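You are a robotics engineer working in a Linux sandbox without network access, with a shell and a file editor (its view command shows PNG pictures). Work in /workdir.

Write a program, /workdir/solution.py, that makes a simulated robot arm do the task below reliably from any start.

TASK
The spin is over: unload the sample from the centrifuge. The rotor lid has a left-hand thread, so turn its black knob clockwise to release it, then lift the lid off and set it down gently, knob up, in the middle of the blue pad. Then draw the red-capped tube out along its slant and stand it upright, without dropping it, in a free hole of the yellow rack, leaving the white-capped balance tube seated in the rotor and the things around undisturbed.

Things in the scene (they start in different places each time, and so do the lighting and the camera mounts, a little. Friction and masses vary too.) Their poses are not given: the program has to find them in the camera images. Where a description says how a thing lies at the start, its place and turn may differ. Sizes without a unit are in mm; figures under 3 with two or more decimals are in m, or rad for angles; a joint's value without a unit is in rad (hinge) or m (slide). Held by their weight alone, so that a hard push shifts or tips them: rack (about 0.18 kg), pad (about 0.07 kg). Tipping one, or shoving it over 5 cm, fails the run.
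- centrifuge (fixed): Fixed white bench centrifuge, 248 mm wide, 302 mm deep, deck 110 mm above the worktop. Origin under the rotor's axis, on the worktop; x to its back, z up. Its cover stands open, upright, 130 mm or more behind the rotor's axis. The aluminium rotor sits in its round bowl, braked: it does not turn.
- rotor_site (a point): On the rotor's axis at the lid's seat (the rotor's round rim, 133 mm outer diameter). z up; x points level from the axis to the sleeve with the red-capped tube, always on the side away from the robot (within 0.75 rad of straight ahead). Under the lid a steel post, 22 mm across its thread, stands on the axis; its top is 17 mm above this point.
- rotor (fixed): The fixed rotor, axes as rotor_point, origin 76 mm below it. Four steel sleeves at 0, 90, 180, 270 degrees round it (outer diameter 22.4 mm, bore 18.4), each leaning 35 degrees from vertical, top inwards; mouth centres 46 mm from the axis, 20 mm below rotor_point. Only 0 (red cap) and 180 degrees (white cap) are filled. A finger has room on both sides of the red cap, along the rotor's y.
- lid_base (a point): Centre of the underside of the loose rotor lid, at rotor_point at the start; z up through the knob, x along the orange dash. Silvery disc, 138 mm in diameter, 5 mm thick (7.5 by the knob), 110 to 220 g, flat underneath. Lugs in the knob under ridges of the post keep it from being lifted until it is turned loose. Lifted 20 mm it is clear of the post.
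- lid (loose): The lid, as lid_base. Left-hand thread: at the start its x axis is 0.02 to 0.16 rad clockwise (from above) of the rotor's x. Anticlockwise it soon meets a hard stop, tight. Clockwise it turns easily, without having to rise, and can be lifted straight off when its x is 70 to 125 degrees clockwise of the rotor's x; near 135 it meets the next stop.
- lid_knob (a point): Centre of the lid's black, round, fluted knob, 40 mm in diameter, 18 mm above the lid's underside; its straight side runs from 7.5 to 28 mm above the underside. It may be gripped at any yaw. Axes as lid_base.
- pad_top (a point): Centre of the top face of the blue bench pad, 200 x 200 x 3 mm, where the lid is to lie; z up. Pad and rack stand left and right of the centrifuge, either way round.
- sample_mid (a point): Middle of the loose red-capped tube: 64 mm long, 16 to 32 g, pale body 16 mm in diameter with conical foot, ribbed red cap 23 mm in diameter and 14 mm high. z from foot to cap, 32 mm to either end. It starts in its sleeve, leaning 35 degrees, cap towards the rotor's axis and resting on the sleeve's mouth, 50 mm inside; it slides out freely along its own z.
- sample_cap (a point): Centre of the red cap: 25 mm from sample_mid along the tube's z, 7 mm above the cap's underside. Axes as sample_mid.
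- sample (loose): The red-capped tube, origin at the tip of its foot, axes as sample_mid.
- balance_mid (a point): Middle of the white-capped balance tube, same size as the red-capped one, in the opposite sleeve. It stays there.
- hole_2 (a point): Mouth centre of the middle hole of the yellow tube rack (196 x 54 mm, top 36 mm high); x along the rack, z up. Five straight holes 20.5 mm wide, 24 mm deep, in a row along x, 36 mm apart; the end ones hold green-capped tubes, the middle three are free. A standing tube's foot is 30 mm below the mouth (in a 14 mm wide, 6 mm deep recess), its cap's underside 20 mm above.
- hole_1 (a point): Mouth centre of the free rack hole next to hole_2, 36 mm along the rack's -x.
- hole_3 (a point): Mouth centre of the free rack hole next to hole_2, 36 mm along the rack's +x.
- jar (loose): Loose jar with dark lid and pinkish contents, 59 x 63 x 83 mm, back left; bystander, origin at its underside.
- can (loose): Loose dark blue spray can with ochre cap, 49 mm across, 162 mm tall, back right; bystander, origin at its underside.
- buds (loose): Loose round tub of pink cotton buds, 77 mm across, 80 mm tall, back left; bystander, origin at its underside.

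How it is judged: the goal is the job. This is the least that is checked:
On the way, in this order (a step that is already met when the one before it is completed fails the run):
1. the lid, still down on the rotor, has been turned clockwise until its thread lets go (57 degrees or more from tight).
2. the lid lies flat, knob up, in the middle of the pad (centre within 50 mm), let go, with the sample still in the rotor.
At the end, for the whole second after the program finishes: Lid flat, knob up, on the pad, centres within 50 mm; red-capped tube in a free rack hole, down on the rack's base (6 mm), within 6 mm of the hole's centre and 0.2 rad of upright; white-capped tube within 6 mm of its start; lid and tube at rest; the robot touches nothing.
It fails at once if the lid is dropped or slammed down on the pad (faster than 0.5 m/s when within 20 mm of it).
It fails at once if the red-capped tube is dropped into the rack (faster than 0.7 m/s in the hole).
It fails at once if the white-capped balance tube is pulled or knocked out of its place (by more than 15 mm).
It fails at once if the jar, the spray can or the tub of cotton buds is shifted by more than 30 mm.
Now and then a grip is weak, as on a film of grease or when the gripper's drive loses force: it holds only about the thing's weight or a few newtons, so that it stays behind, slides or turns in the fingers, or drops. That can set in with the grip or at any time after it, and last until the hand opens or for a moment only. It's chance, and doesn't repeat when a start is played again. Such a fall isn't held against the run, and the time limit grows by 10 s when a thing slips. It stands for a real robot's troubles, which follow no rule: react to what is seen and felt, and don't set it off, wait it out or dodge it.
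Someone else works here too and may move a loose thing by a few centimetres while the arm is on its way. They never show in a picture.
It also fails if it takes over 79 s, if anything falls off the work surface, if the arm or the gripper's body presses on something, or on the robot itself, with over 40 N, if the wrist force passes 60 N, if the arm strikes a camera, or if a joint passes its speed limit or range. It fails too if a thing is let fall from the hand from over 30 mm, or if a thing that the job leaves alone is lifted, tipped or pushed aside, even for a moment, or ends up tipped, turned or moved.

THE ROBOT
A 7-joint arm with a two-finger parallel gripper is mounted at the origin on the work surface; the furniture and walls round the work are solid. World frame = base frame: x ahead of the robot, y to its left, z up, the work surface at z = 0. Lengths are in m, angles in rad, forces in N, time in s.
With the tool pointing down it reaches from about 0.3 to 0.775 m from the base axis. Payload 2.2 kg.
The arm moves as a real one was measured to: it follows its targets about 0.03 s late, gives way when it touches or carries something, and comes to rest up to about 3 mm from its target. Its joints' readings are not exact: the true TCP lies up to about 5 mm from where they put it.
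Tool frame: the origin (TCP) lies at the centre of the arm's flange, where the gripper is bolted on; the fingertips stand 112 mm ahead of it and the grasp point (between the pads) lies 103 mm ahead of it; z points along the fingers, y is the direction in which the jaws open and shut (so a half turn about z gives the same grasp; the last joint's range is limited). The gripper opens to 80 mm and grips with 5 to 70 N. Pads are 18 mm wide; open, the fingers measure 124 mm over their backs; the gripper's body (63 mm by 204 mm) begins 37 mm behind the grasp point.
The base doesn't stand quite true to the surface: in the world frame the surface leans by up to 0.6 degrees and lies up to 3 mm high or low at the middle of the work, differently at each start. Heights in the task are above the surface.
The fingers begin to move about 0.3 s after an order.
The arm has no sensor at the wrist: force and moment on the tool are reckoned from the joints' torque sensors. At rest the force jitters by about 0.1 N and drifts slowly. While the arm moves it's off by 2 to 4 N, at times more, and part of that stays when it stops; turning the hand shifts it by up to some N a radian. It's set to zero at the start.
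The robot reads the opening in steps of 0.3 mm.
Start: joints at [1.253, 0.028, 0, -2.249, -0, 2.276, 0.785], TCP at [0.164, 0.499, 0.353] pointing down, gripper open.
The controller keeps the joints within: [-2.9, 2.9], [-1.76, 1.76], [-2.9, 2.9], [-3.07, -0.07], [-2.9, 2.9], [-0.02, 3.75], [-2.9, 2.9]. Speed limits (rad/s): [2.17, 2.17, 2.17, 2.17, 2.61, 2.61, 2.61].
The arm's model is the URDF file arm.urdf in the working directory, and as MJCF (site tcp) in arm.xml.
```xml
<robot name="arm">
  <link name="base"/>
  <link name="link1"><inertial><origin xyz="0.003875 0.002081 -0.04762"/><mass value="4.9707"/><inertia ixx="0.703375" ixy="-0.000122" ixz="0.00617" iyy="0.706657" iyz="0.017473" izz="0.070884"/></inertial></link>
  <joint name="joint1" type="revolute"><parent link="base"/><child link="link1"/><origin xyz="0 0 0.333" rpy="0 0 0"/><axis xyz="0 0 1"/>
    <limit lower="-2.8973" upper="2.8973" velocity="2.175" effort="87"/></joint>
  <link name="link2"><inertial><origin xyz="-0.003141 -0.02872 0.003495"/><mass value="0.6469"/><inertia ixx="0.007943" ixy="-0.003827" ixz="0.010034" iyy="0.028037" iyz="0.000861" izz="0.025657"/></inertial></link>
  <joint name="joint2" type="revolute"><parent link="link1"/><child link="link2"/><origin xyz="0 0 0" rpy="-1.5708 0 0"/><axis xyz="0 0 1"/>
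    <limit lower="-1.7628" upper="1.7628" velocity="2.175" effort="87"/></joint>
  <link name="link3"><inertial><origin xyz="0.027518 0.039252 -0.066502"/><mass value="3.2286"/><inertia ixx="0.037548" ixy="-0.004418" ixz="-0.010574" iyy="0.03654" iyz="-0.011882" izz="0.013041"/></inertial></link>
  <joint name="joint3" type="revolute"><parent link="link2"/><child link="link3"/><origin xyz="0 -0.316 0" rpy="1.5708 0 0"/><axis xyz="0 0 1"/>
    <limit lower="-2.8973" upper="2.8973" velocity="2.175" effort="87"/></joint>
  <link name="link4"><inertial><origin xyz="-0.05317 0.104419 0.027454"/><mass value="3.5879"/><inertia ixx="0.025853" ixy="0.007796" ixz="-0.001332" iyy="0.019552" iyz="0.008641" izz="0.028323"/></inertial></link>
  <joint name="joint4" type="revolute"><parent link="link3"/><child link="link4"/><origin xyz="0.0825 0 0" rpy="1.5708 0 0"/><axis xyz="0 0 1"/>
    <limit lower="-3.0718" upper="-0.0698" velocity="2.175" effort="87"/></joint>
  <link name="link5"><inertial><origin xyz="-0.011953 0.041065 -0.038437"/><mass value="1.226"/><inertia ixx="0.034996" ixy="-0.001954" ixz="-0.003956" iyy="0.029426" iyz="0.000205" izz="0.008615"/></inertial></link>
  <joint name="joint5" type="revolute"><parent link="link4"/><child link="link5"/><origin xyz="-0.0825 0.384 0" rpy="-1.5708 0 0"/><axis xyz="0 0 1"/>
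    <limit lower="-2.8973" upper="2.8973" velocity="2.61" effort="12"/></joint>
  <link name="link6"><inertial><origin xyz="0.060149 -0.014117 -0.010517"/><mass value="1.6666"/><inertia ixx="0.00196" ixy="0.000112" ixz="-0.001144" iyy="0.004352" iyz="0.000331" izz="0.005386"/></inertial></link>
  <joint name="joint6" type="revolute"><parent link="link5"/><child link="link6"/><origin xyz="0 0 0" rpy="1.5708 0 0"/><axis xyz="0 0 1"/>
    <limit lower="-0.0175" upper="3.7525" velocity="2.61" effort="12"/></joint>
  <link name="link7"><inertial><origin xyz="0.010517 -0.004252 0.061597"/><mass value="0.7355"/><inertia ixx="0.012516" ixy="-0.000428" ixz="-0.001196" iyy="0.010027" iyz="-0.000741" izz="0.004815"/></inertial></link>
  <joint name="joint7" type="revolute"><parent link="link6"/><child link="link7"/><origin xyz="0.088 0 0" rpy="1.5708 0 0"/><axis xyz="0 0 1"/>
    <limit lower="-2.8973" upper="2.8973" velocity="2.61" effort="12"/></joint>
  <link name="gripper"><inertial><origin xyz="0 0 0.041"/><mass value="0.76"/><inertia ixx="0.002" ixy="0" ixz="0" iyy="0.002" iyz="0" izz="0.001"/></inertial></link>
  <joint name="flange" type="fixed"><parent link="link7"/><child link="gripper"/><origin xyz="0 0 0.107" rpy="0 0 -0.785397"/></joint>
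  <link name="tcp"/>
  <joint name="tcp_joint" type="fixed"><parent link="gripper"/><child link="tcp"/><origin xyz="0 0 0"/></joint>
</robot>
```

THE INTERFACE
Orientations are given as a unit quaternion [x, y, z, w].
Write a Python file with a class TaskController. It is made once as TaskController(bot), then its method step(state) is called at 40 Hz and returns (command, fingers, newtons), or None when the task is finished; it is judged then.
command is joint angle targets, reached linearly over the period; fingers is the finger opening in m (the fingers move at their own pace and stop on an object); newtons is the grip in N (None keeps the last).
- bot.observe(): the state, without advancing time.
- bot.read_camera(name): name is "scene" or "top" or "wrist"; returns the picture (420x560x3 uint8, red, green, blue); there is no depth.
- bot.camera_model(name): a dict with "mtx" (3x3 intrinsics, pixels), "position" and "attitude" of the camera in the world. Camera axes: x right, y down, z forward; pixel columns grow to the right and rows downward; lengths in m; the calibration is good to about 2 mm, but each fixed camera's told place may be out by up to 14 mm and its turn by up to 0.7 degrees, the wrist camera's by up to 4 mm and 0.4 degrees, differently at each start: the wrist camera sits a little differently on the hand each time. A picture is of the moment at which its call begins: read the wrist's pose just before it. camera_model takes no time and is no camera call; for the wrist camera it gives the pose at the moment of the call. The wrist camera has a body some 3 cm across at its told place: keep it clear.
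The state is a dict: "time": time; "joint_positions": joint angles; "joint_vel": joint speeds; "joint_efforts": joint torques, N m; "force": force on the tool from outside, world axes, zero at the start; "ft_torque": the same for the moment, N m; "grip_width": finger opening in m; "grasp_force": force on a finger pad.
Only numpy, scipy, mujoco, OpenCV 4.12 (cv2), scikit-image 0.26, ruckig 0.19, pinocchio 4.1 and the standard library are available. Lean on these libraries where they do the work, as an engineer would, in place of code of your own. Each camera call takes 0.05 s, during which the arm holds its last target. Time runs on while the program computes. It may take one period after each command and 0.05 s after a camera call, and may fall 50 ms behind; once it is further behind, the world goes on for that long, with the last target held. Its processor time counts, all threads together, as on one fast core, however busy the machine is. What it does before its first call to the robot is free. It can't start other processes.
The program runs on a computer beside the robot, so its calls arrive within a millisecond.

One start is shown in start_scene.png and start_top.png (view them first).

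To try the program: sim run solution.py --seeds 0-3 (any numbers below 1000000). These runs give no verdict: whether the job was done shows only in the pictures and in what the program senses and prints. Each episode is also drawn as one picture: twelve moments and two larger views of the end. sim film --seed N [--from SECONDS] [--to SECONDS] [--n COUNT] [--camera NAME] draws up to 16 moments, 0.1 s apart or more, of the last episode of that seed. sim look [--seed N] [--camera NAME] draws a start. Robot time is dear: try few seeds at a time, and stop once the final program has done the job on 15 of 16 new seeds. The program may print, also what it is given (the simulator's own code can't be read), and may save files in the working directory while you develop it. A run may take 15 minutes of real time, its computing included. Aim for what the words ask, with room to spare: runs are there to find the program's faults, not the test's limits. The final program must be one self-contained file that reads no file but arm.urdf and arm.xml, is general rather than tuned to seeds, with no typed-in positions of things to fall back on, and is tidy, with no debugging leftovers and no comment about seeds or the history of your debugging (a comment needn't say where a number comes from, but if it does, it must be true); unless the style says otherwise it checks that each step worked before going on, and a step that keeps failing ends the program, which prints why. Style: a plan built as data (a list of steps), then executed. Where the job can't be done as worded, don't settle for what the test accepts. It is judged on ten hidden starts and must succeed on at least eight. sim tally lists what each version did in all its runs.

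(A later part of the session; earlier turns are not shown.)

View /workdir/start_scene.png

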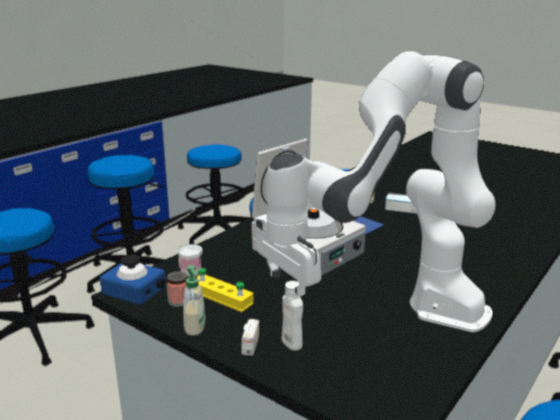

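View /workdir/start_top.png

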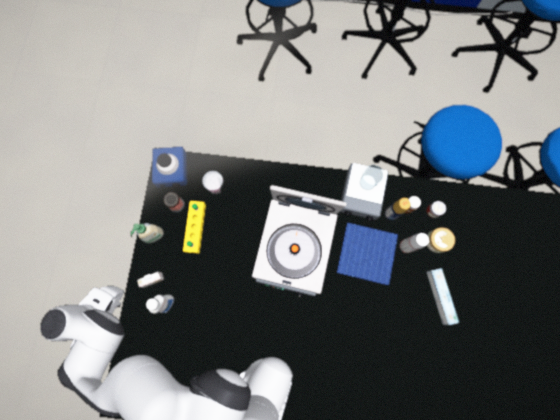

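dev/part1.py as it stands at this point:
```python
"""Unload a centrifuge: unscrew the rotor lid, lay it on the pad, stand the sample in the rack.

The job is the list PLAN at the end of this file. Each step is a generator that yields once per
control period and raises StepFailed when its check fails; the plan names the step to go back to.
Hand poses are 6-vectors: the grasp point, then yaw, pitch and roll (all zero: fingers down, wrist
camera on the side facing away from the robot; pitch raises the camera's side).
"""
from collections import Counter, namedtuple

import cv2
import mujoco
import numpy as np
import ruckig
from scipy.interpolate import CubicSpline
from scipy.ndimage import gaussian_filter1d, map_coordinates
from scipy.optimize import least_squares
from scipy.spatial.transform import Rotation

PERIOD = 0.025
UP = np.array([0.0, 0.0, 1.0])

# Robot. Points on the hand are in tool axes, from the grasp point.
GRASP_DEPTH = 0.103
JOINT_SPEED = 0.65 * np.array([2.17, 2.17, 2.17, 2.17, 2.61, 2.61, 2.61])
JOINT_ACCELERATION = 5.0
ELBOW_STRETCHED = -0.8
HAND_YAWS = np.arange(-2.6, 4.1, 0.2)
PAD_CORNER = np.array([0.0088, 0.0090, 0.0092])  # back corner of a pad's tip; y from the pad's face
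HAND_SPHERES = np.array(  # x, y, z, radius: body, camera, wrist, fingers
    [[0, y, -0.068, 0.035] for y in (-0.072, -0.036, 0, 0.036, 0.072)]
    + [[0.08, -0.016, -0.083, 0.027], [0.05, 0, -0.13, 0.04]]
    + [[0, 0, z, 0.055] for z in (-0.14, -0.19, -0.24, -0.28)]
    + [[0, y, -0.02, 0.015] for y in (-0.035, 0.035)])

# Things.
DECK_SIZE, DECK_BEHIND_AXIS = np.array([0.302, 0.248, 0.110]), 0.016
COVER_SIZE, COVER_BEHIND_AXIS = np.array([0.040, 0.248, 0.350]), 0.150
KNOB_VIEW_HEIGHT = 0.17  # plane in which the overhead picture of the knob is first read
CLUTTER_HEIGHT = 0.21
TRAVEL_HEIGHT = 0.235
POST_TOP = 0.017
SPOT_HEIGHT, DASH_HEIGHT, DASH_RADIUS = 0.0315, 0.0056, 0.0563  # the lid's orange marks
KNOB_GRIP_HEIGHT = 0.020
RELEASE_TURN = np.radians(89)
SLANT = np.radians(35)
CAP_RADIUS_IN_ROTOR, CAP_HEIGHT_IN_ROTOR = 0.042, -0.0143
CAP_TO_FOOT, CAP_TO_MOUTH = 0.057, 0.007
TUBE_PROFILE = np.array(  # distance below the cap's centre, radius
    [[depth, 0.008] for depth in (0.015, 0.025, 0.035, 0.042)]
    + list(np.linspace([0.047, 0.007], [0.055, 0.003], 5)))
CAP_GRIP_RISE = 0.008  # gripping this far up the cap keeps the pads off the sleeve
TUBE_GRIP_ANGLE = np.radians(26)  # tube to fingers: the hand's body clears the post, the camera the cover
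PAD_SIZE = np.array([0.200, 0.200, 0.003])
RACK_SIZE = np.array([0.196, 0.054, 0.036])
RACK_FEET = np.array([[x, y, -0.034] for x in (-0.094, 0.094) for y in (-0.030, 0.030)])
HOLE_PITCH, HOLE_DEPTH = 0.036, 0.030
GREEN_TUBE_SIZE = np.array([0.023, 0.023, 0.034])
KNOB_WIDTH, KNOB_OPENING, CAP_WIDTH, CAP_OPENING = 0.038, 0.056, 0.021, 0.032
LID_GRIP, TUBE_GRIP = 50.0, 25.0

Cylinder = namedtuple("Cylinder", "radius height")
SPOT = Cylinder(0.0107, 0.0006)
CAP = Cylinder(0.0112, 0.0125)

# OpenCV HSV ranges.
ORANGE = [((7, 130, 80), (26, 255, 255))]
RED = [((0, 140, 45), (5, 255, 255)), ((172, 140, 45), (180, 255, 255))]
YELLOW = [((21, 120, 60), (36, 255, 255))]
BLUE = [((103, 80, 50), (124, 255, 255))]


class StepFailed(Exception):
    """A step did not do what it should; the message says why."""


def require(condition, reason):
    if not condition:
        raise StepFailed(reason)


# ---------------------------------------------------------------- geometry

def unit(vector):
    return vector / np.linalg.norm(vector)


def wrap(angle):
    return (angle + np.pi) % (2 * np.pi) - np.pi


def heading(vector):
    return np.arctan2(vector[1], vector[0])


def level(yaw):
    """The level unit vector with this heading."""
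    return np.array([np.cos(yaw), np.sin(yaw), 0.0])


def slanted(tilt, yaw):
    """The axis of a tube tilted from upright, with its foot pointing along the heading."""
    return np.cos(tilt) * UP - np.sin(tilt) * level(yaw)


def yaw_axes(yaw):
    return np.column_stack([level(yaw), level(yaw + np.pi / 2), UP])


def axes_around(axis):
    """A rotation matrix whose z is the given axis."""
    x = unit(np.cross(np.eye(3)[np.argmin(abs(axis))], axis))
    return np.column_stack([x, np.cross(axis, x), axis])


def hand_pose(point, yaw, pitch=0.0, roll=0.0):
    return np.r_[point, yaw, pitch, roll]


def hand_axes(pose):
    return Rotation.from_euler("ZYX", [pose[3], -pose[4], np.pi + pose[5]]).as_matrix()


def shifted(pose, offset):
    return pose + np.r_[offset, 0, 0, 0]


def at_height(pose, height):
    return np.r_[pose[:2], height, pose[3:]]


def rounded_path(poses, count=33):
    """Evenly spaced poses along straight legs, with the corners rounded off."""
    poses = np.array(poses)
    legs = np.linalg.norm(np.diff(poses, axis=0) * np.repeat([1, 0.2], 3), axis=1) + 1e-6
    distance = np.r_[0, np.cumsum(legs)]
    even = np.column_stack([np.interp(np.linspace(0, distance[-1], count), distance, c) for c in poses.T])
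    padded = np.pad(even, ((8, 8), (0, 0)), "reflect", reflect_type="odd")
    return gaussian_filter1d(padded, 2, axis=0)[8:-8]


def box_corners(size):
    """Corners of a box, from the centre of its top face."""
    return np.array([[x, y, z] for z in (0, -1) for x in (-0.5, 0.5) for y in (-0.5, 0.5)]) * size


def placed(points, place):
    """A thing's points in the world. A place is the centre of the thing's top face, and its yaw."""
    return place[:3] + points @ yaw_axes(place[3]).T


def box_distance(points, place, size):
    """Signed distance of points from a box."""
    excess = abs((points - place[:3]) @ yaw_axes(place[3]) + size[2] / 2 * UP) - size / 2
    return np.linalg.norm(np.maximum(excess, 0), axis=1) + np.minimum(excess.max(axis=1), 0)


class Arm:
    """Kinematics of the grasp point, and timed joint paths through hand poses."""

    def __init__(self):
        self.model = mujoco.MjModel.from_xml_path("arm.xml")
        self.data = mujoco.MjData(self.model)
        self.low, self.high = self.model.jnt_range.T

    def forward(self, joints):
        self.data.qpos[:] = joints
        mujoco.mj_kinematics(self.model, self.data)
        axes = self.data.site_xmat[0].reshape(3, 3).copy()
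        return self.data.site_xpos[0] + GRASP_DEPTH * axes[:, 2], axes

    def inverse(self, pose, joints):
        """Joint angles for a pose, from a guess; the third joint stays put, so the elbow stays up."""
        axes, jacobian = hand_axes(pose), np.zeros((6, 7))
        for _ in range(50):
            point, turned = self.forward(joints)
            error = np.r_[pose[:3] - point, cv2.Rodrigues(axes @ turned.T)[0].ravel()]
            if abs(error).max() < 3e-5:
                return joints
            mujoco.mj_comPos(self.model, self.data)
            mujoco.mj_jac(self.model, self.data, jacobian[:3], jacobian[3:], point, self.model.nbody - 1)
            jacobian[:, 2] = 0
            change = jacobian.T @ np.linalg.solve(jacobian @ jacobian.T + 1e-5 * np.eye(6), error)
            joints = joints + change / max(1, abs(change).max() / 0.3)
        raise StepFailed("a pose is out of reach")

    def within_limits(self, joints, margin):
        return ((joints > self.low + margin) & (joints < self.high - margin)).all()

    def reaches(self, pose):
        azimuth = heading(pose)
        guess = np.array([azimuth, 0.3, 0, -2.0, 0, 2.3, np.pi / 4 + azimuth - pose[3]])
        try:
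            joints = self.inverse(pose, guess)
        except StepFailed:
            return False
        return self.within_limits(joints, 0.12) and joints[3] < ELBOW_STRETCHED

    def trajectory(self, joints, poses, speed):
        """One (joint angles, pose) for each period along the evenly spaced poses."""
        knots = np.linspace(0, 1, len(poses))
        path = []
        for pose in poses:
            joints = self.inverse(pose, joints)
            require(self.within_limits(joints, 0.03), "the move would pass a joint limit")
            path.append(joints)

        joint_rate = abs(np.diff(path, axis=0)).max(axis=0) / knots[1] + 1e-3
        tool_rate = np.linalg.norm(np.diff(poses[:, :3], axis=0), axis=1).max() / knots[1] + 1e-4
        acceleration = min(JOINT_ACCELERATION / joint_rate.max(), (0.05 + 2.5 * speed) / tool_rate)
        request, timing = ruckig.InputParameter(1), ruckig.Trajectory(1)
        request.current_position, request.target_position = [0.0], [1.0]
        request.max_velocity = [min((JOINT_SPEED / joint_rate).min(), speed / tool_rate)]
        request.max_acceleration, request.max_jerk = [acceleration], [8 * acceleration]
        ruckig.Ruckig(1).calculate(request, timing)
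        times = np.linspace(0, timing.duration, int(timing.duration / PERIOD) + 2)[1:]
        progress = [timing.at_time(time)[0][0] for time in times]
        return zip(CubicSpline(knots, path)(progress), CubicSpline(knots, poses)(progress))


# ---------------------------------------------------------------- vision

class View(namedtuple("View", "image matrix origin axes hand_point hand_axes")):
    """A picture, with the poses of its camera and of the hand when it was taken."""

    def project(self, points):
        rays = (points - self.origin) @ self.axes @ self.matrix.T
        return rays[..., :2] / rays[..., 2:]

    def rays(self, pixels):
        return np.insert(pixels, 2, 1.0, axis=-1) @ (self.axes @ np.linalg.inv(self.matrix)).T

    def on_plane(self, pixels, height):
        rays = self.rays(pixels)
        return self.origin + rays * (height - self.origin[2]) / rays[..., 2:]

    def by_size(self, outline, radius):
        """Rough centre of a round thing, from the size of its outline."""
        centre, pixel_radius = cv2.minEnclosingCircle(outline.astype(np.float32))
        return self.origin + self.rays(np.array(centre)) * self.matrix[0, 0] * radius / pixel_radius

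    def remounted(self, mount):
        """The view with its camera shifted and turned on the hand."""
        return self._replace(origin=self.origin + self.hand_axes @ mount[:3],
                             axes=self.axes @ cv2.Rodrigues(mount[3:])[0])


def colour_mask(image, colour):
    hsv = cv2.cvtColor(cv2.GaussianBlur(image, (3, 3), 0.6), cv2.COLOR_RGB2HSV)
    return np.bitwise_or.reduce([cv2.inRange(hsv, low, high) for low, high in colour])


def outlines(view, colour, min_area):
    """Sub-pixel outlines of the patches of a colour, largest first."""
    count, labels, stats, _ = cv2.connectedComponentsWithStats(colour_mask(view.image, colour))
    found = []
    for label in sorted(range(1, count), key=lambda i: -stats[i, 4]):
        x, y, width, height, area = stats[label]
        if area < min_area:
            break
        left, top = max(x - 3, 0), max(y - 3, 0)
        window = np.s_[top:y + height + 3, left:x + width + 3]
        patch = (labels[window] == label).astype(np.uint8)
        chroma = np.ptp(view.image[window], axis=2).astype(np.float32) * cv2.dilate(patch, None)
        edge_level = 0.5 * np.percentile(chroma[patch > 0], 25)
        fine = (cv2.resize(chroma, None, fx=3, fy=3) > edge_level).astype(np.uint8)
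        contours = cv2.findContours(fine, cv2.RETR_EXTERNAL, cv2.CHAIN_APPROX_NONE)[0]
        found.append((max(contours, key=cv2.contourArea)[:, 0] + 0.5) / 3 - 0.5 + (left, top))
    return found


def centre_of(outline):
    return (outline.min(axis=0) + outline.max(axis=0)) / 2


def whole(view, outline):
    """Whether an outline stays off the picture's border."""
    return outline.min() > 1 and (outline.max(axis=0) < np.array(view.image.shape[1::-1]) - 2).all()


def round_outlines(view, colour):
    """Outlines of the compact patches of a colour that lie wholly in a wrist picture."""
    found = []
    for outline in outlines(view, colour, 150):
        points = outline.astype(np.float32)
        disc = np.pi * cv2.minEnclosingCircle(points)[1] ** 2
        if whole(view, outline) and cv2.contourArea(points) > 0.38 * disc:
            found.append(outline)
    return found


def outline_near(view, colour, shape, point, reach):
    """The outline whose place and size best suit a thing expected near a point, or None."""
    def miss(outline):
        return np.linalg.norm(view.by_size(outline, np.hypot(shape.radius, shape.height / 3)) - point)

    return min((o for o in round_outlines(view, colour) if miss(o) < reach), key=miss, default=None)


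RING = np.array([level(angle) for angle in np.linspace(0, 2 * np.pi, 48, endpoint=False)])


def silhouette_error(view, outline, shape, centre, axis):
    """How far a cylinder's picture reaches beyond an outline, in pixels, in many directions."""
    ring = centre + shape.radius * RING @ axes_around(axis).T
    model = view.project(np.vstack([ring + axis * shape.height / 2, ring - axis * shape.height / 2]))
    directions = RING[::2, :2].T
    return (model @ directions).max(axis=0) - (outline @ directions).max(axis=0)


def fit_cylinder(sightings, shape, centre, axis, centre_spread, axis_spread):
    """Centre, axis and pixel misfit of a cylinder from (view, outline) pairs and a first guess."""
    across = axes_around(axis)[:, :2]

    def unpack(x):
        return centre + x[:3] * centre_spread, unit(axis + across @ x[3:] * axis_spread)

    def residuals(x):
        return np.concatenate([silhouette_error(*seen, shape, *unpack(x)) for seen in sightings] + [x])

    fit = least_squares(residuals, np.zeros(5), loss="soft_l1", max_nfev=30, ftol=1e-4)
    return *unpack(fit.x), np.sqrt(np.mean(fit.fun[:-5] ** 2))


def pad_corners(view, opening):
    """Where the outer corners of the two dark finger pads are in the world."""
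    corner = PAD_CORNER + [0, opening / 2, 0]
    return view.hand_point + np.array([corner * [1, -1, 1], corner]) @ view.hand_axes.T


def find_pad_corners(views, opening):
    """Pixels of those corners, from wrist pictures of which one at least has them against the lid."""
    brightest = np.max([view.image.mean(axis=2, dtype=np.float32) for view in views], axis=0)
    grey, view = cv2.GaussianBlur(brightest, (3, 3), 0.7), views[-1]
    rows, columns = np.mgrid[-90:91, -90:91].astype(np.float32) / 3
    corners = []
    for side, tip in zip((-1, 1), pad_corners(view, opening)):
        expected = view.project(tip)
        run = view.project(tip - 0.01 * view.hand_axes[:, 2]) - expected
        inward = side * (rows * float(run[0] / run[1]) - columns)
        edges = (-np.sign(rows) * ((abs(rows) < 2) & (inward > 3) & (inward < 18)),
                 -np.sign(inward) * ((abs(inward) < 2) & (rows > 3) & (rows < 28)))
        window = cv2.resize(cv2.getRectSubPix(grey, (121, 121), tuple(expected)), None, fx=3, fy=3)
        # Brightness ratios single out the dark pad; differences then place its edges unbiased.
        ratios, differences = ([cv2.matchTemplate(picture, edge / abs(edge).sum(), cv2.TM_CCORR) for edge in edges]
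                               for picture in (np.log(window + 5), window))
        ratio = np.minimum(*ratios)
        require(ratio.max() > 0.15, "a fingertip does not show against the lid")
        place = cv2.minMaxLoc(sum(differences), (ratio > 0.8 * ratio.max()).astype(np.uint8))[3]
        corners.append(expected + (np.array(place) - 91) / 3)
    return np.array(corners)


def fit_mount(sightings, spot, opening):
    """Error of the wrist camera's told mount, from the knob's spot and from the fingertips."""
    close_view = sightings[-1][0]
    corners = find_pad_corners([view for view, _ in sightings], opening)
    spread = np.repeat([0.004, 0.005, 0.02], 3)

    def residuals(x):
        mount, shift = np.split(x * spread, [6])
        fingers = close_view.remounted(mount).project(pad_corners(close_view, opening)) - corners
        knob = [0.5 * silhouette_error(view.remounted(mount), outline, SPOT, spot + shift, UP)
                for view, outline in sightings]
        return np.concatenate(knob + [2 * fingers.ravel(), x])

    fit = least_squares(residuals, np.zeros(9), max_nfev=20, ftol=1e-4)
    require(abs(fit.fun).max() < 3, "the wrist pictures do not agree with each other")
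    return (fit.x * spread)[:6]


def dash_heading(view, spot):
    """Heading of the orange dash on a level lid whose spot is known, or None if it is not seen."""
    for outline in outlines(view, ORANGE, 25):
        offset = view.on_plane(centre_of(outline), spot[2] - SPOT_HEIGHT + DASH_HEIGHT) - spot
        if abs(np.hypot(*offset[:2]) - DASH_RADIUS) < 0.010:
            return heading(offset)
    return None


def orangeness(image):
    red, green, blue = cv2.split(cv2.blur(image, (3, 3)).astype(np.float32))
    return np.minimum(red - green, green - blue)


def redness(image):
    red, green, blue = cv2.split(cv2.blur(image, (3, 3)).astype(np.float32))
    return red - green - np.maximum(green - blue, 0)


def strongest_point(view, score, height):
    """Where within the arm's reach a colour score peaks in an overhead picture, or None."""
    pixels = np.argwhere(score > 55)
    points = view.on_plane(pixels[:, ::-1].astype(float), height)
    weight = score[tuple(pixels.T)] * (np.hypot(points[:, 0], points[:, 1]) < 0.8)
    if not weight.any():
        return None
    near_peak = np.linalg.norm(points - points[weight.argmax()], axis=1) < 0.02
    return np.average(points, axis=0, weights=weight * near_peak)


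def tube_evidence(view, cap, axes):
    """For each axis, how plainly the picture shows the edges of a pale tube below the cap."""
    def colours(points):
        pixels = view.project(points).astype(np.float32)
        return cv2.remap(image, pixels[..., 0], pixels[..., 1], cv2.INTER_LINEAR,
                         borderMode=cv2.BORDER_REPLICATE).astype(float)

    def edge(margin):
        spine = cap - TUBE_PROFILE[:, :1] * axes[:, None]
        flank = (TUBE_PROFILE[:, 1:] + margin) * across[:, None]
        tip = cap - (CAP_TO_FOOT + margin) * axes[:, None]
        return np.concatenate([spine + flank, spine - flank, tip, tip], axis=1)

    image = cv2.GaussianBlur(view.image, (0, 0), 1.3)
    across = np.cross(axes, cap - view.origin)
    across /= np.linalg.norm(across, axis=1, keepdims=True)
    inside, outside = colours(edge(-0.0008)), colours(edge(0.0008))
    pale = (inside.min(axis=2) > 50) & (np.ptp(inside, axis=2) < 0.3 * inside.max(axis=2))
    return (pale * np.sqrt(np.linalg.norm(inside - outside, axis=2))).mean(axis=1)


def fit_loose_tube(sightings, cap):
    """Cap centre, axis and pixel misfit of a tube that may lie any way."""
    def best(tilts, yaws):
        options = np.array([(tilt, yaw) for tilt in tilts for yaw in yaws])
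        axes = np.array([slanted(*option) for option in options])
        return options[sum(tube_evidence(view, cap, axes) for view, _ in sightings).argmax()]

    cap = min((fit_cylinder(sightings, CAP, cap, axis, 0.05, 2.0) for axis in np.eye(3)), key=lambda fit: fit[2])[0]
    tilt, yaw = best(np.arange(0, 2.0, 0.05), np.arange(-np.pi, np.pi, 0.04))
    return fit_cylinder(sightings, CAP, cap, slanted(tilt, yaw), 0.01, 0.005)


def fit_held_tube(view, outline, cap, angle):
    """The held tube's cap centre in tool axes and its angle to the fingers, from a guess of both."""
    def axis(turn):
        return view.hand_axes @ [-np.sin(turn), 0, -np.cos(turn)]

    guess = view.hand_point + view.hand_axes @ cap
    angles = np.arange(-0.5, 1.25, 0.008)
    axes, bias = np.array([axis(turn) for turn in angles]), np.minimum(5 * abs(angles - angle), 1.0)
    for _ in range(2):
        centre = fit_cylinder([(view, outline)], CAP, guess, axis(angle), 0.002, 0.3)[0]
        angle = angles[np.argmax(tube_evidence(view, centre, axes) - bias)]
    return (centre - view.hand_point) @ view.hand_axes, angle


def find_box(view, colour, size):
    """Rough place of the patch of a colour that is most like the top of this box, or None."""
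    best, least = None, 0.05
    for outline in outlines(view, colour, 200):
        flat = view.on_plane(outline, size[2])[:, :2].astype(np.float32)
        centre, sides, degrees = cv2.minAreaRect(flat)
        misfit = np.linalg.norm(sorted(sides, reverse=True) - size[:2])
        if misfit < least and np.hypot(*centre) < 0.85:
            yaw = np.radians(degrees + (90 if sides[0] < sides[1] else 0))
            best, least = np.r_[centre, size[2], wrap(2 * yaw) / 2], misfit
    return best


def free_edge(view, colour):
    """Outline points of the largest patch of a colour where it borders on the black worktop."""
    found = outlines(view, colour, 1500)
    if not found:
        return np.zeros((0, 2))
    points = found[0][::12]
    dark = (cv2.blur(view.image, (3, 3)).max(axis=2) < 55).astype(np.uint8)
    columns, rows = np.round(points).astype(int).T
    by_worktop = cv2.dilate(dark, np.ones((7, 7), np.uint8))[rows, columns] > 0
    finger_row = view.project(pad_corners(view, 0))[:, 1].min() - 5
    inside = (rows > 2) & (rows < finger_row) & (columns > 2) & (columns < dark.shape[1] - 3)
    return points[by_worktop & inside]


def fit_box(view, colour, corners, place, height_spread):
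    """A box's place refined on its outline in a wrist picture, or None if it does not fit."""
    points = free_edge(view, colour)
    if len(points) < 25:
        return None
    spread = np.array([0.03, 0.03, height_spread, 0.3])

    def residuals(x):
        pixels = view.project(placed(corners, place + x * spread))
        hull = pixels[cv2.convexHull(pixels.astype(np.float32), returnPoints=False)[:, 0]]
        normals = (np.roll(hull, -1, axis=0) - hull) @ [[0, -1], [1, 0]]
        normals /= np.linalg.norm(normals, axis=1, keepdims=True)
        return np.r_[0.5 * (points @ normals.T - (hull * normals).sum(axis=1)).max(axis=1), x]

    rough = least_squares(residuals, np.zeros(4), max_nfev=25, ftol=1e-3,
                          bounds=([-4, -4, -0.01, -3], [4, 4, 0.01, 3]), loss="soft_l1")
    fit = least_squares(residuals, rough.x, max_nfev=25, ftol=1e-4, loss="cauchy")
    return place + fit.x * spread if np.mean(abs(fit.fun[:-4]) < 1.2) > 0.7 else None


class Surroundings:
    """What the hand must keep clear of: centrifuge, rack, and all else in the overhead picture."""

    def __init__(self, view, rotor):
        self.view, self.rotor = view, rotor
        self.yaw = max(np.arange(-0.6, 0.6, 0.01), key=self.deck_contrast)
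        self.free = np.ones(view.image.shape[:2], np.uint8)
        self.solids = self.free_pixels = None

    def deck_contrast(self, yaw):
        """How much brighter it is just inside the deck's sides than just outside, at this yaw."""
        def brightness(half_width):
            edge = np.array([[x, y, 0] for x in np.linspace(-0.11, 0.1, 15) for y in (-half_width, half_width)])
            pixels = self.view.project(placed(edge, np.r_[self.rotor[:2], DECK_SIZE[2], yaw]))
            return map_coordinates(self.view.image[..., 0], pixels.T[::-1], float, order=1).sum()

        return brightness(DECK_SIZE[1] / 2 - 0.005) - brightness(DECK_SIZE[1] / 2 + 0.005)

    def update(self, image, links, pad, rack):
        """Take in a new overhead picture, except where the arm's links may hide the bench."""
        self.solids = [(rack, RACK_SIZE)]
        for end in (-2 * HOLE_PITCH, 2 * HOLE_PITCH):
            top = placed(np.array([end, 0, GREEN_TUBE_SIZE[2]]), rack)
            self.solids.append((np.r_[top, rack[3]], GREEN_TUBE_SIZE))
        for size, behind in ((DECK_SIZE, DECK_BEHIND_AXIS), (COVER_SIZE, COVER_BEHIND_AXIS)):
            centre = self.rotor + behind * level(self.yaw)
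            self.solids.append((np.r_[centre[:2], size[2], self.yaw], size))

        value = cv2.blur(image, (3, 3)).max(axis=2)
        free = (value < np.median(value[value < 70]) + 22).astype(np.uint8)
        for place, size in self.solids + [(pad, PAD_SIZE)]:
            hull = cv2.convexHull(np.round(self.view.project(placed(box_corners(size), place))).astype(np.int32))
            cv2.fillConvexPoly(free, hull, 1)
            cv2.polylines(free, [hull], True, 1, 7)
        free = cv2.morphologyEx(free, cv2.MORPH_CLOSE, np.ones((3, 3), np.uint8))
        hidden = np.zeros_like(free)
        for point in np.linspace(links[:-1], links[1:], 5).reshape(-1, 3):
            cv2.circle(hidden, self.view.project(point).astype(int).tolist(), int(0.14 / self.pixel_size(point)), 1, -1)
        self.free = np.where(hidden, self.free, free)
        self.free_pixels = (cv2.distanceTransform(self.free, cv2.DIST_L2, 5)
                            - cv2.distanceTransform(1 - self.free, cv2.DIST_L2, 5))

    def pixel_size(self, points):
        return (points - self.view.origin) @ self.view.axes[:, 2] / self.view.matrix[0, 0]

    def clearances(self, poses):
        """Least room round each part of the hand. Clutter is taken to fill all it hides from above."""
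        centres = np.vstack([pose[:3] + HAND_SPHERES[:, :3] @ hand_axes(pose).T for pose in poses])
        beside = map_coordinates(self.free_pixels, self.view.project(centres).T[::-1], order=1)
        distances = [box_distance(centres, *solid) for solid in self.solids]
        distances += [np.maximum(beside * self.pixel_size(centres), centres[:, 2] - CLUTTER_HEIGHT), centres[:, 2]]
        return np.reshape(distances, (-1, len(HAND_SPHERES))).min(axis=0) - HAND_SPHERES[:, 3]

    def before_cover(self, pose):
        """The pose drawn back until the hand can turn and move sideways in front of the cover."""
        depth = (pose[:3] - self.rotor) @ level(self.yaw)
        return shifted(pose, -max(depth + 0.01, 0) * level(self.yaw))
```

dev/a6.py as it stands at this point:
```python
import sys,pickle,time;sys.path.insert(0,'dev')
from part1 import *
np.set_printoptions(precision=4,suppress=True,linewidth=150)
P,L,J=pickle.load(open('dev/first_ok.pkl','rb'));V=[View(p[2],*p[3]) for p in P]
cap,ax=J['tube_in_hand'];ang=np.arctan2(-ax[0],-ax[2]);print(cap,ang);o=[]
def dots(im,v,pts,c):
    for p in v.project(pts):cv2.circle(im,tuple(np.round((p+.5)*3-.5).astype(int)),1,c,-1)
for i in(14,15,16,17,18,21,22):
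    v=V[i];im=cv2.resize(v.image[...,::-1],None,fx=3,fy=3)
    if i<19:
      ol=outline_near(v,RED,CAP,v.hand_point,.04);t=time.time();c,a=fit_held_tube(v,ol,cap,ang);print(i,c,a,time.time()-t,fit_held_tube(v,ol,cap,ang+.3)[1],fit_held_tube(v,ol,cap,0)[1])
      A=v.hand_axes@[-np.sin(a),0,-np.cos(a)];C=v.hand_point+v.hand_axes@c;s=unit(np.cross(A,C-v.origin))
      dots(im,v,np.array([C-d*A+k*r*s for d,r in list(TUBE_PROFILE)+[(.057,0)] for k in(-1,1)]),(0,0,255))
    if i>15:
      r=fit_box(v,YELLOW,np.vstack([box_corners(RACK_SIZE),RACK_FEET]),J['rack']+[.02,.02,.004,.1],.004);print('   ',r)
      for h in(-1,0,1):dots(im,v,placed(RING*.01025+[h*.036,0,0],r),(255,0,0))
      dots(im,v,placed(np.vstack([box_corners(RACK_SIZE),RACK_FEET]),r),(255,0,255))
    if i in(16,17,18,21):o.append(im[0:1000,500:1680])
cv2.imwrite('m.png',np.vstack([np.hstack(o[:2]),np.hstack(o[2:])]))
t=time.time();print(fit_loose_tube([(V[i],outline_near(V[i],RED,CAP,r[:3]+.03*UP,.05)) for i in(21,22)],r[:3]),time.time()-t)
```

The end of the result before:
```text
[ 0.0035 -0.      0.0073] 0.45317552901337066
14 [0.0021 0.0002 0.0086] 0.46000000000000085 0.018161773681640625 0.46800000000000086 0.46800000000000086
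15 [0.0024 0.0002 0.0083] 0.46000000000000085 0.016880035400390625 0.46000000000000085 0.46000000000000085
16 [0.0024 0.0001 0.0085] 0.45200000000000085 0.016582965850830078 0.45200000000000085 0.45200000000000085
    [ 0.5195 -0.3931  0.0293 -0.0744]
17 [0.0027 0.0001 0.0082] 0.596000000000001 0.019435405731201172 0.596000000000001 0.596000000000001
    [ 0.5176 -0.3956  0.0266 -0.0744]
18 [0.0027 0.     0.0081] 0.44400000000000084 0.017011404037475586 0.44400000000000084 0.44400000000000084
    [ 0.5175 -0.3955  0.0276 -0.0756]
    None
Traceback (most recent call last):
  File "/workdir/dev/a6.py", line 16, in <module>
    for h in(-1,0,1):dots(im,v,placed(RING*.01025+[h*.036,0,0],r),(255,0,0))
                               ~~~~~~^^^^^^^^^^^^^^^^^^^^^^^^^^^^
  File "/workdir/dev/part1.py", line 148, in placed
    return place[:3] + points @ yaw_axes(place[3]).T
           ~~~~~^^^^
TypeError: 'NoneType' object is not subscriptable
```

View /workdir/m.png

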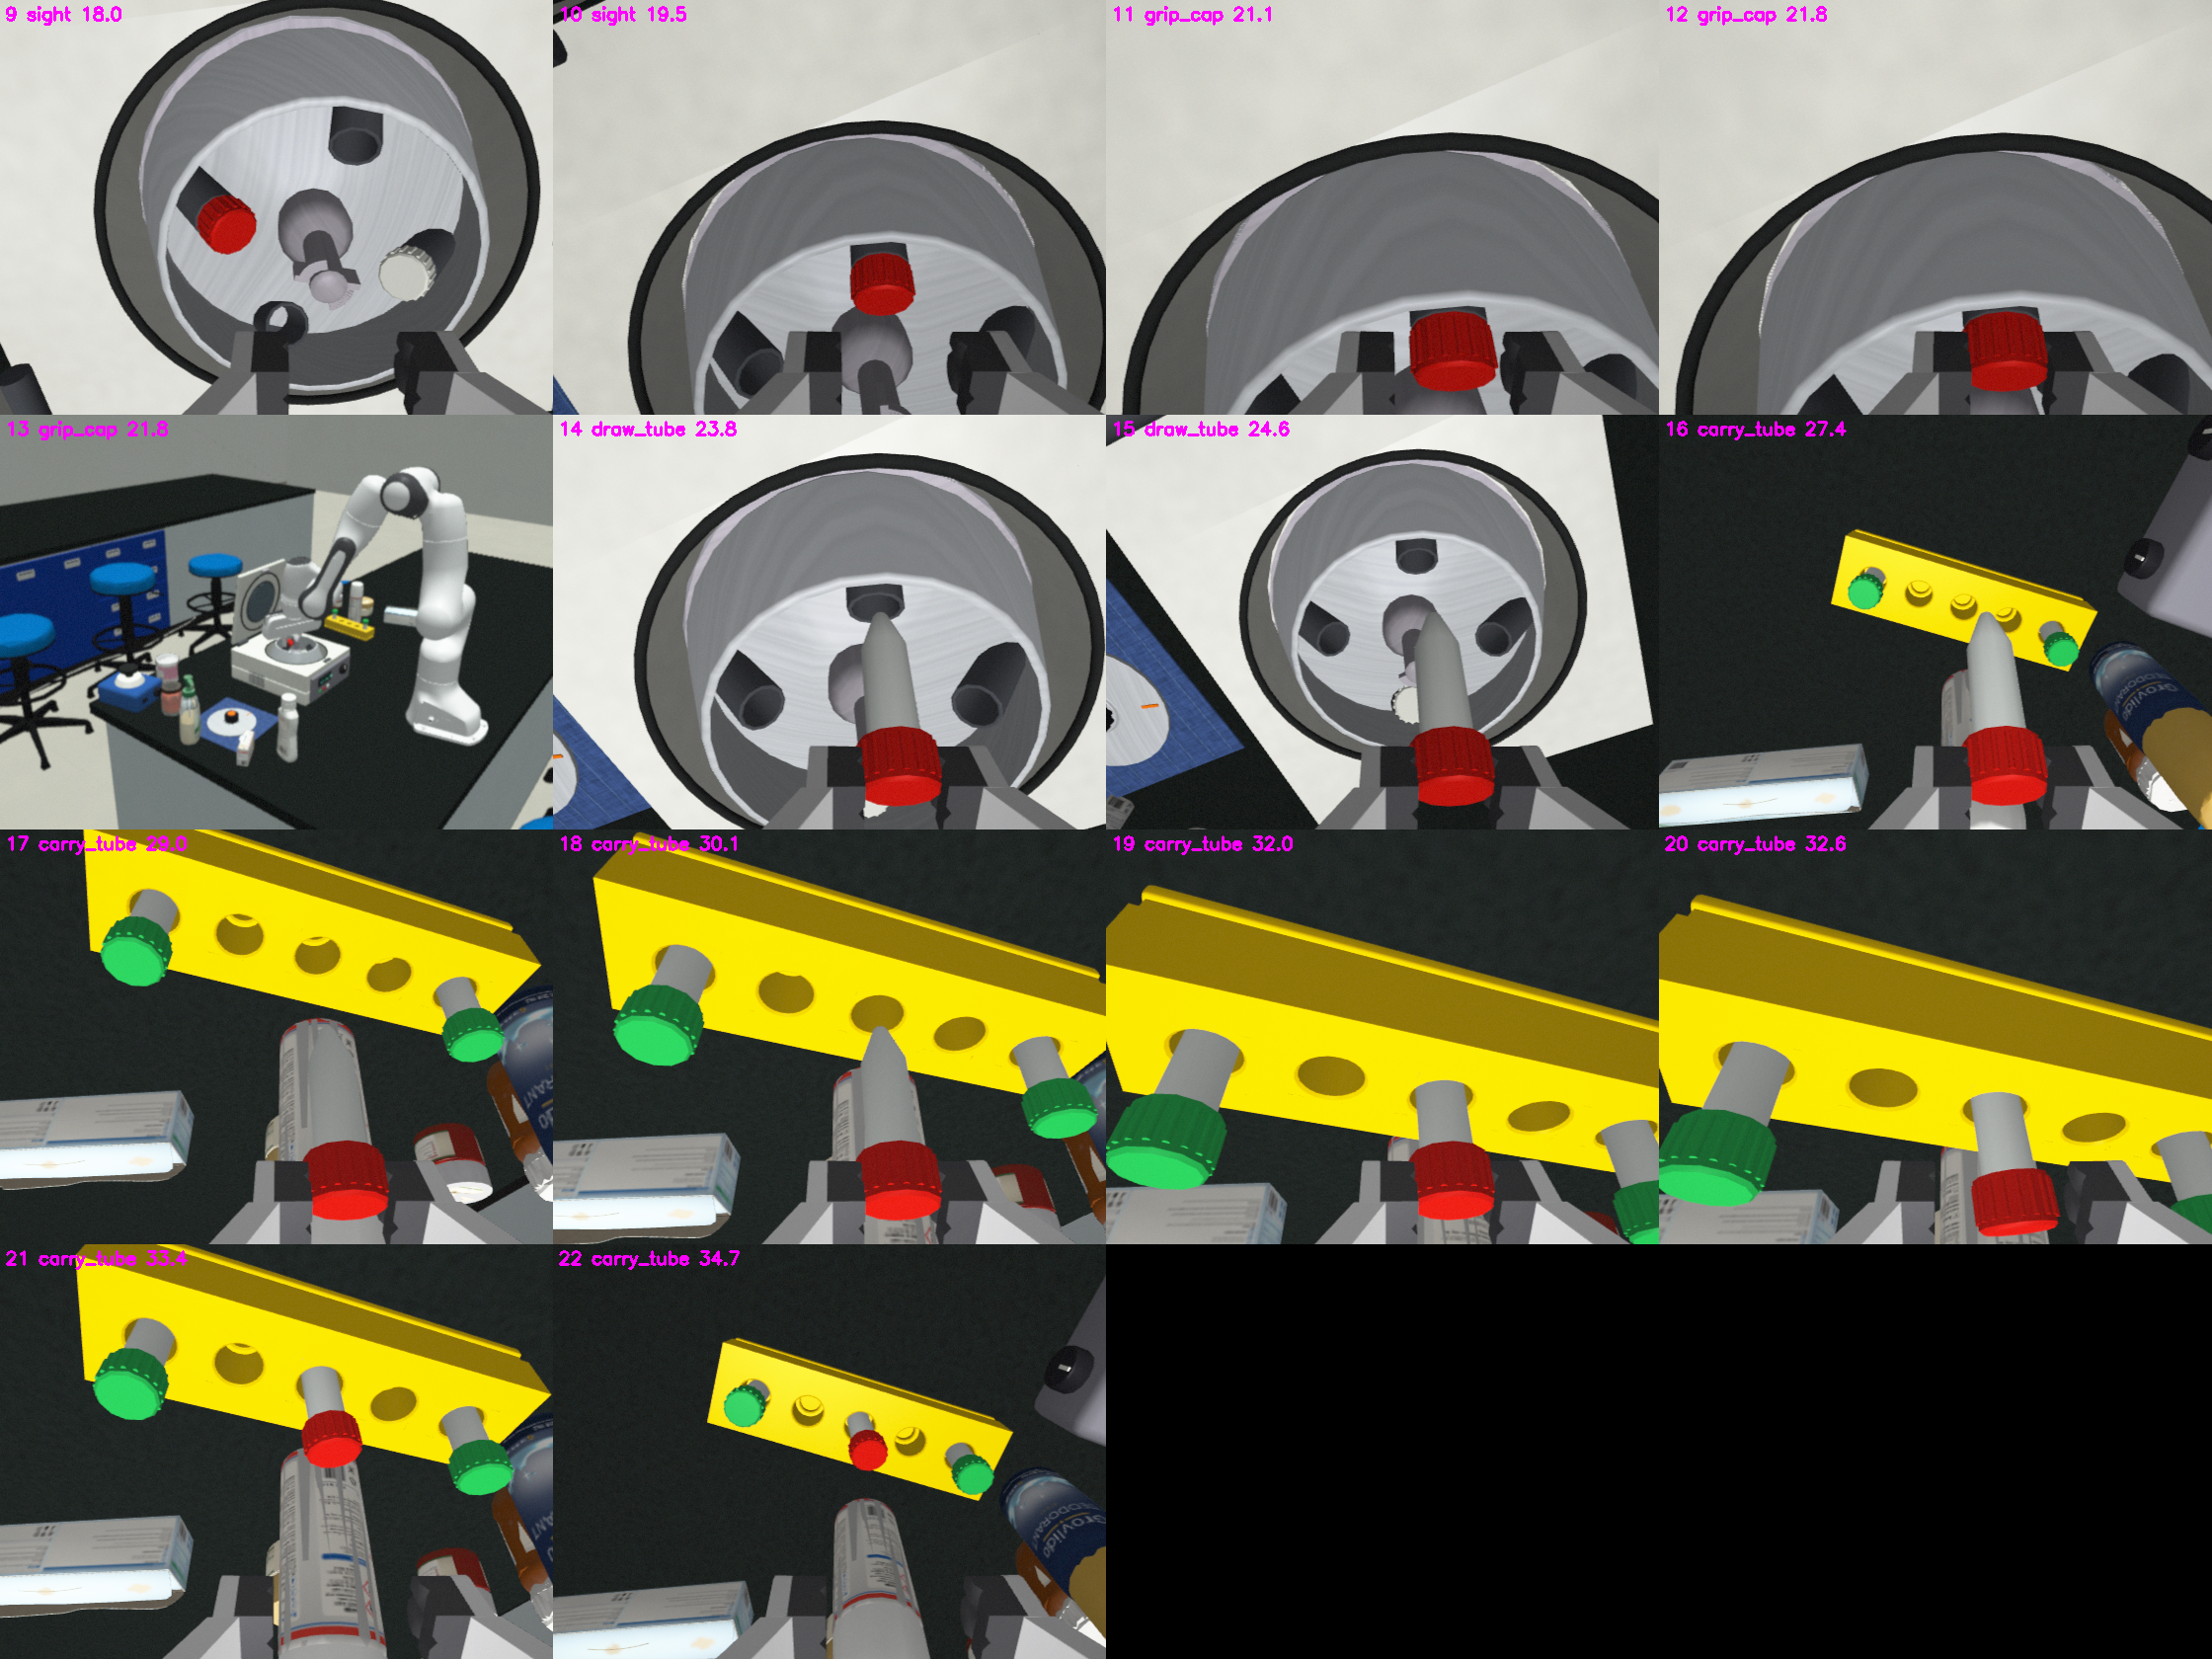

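```bash
cd /workdir; rm m.png; sed -i '/^RACK_FEET/d' dev/part1.py; sed -i 's/def fit_box(view, colour, corners,/def fit_box(view, colour, size,/; s/placed(corners, place + x \* spread)/placed(box_corners(size), place + x * spread)/' dev/part1.py
sed -i 's/YELLOW,np.vstack(\[box_corners(RACK_SIZE),RACK_FEET\])/YELLOW,RACK_SIZE/; s/np.vstack(\[box_corners(RACK_SIZE),RACK_FEET\])/box_corners(RACK_SIZE)/' dev/a6.py; python3 dev/a6.py
```

View /workdir/m.png

```text
[ 0.0035 -0.      0.0073] 0.45317552901337066
14 [0.0021 0.0002 0.0086] 0.46000000000000085 0.019279956817626953 0.46800000000000086 0.46800000000000086
15 [0.0024 0.0002 0.0083] 0.46000000000000085 0.015566587448120117 0.46000000000000085 0.46000000000000085
16 [0.0024 0.0001 0.0085] 0.45200000000000085 0.01513814926147461 0.45200000000000085 0.45200000000000085
    [ 0.5197 -0.3911  0.0312 -0.0729]
17 [0.0027 0.0001 0.0082] 0.596000000000001 0.016921520233154297 0.596000000000001 0.596000000000001
    [ 0.5197 -0.3914  0.0319 -0.075 ]
18 [0.0027 0.     0.0081] 0.44400000000000084 0.015208244323730469 0.44400000000000084 0.44400000000000084
    [ 0.5193 -0.392   0.0309 -0.075 ]
    [ 0.5197 -0.3914  0.0319 -0.0746]
    [ 0.5195 -0.3911  0.031  -0.072 ]
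(array([ 0.5236, -0.3956,  0.0578]), array([ 0.0865,  0.9708, -0.2238]), np.float64(3.21223610859889)) 0.19998836517333984
```

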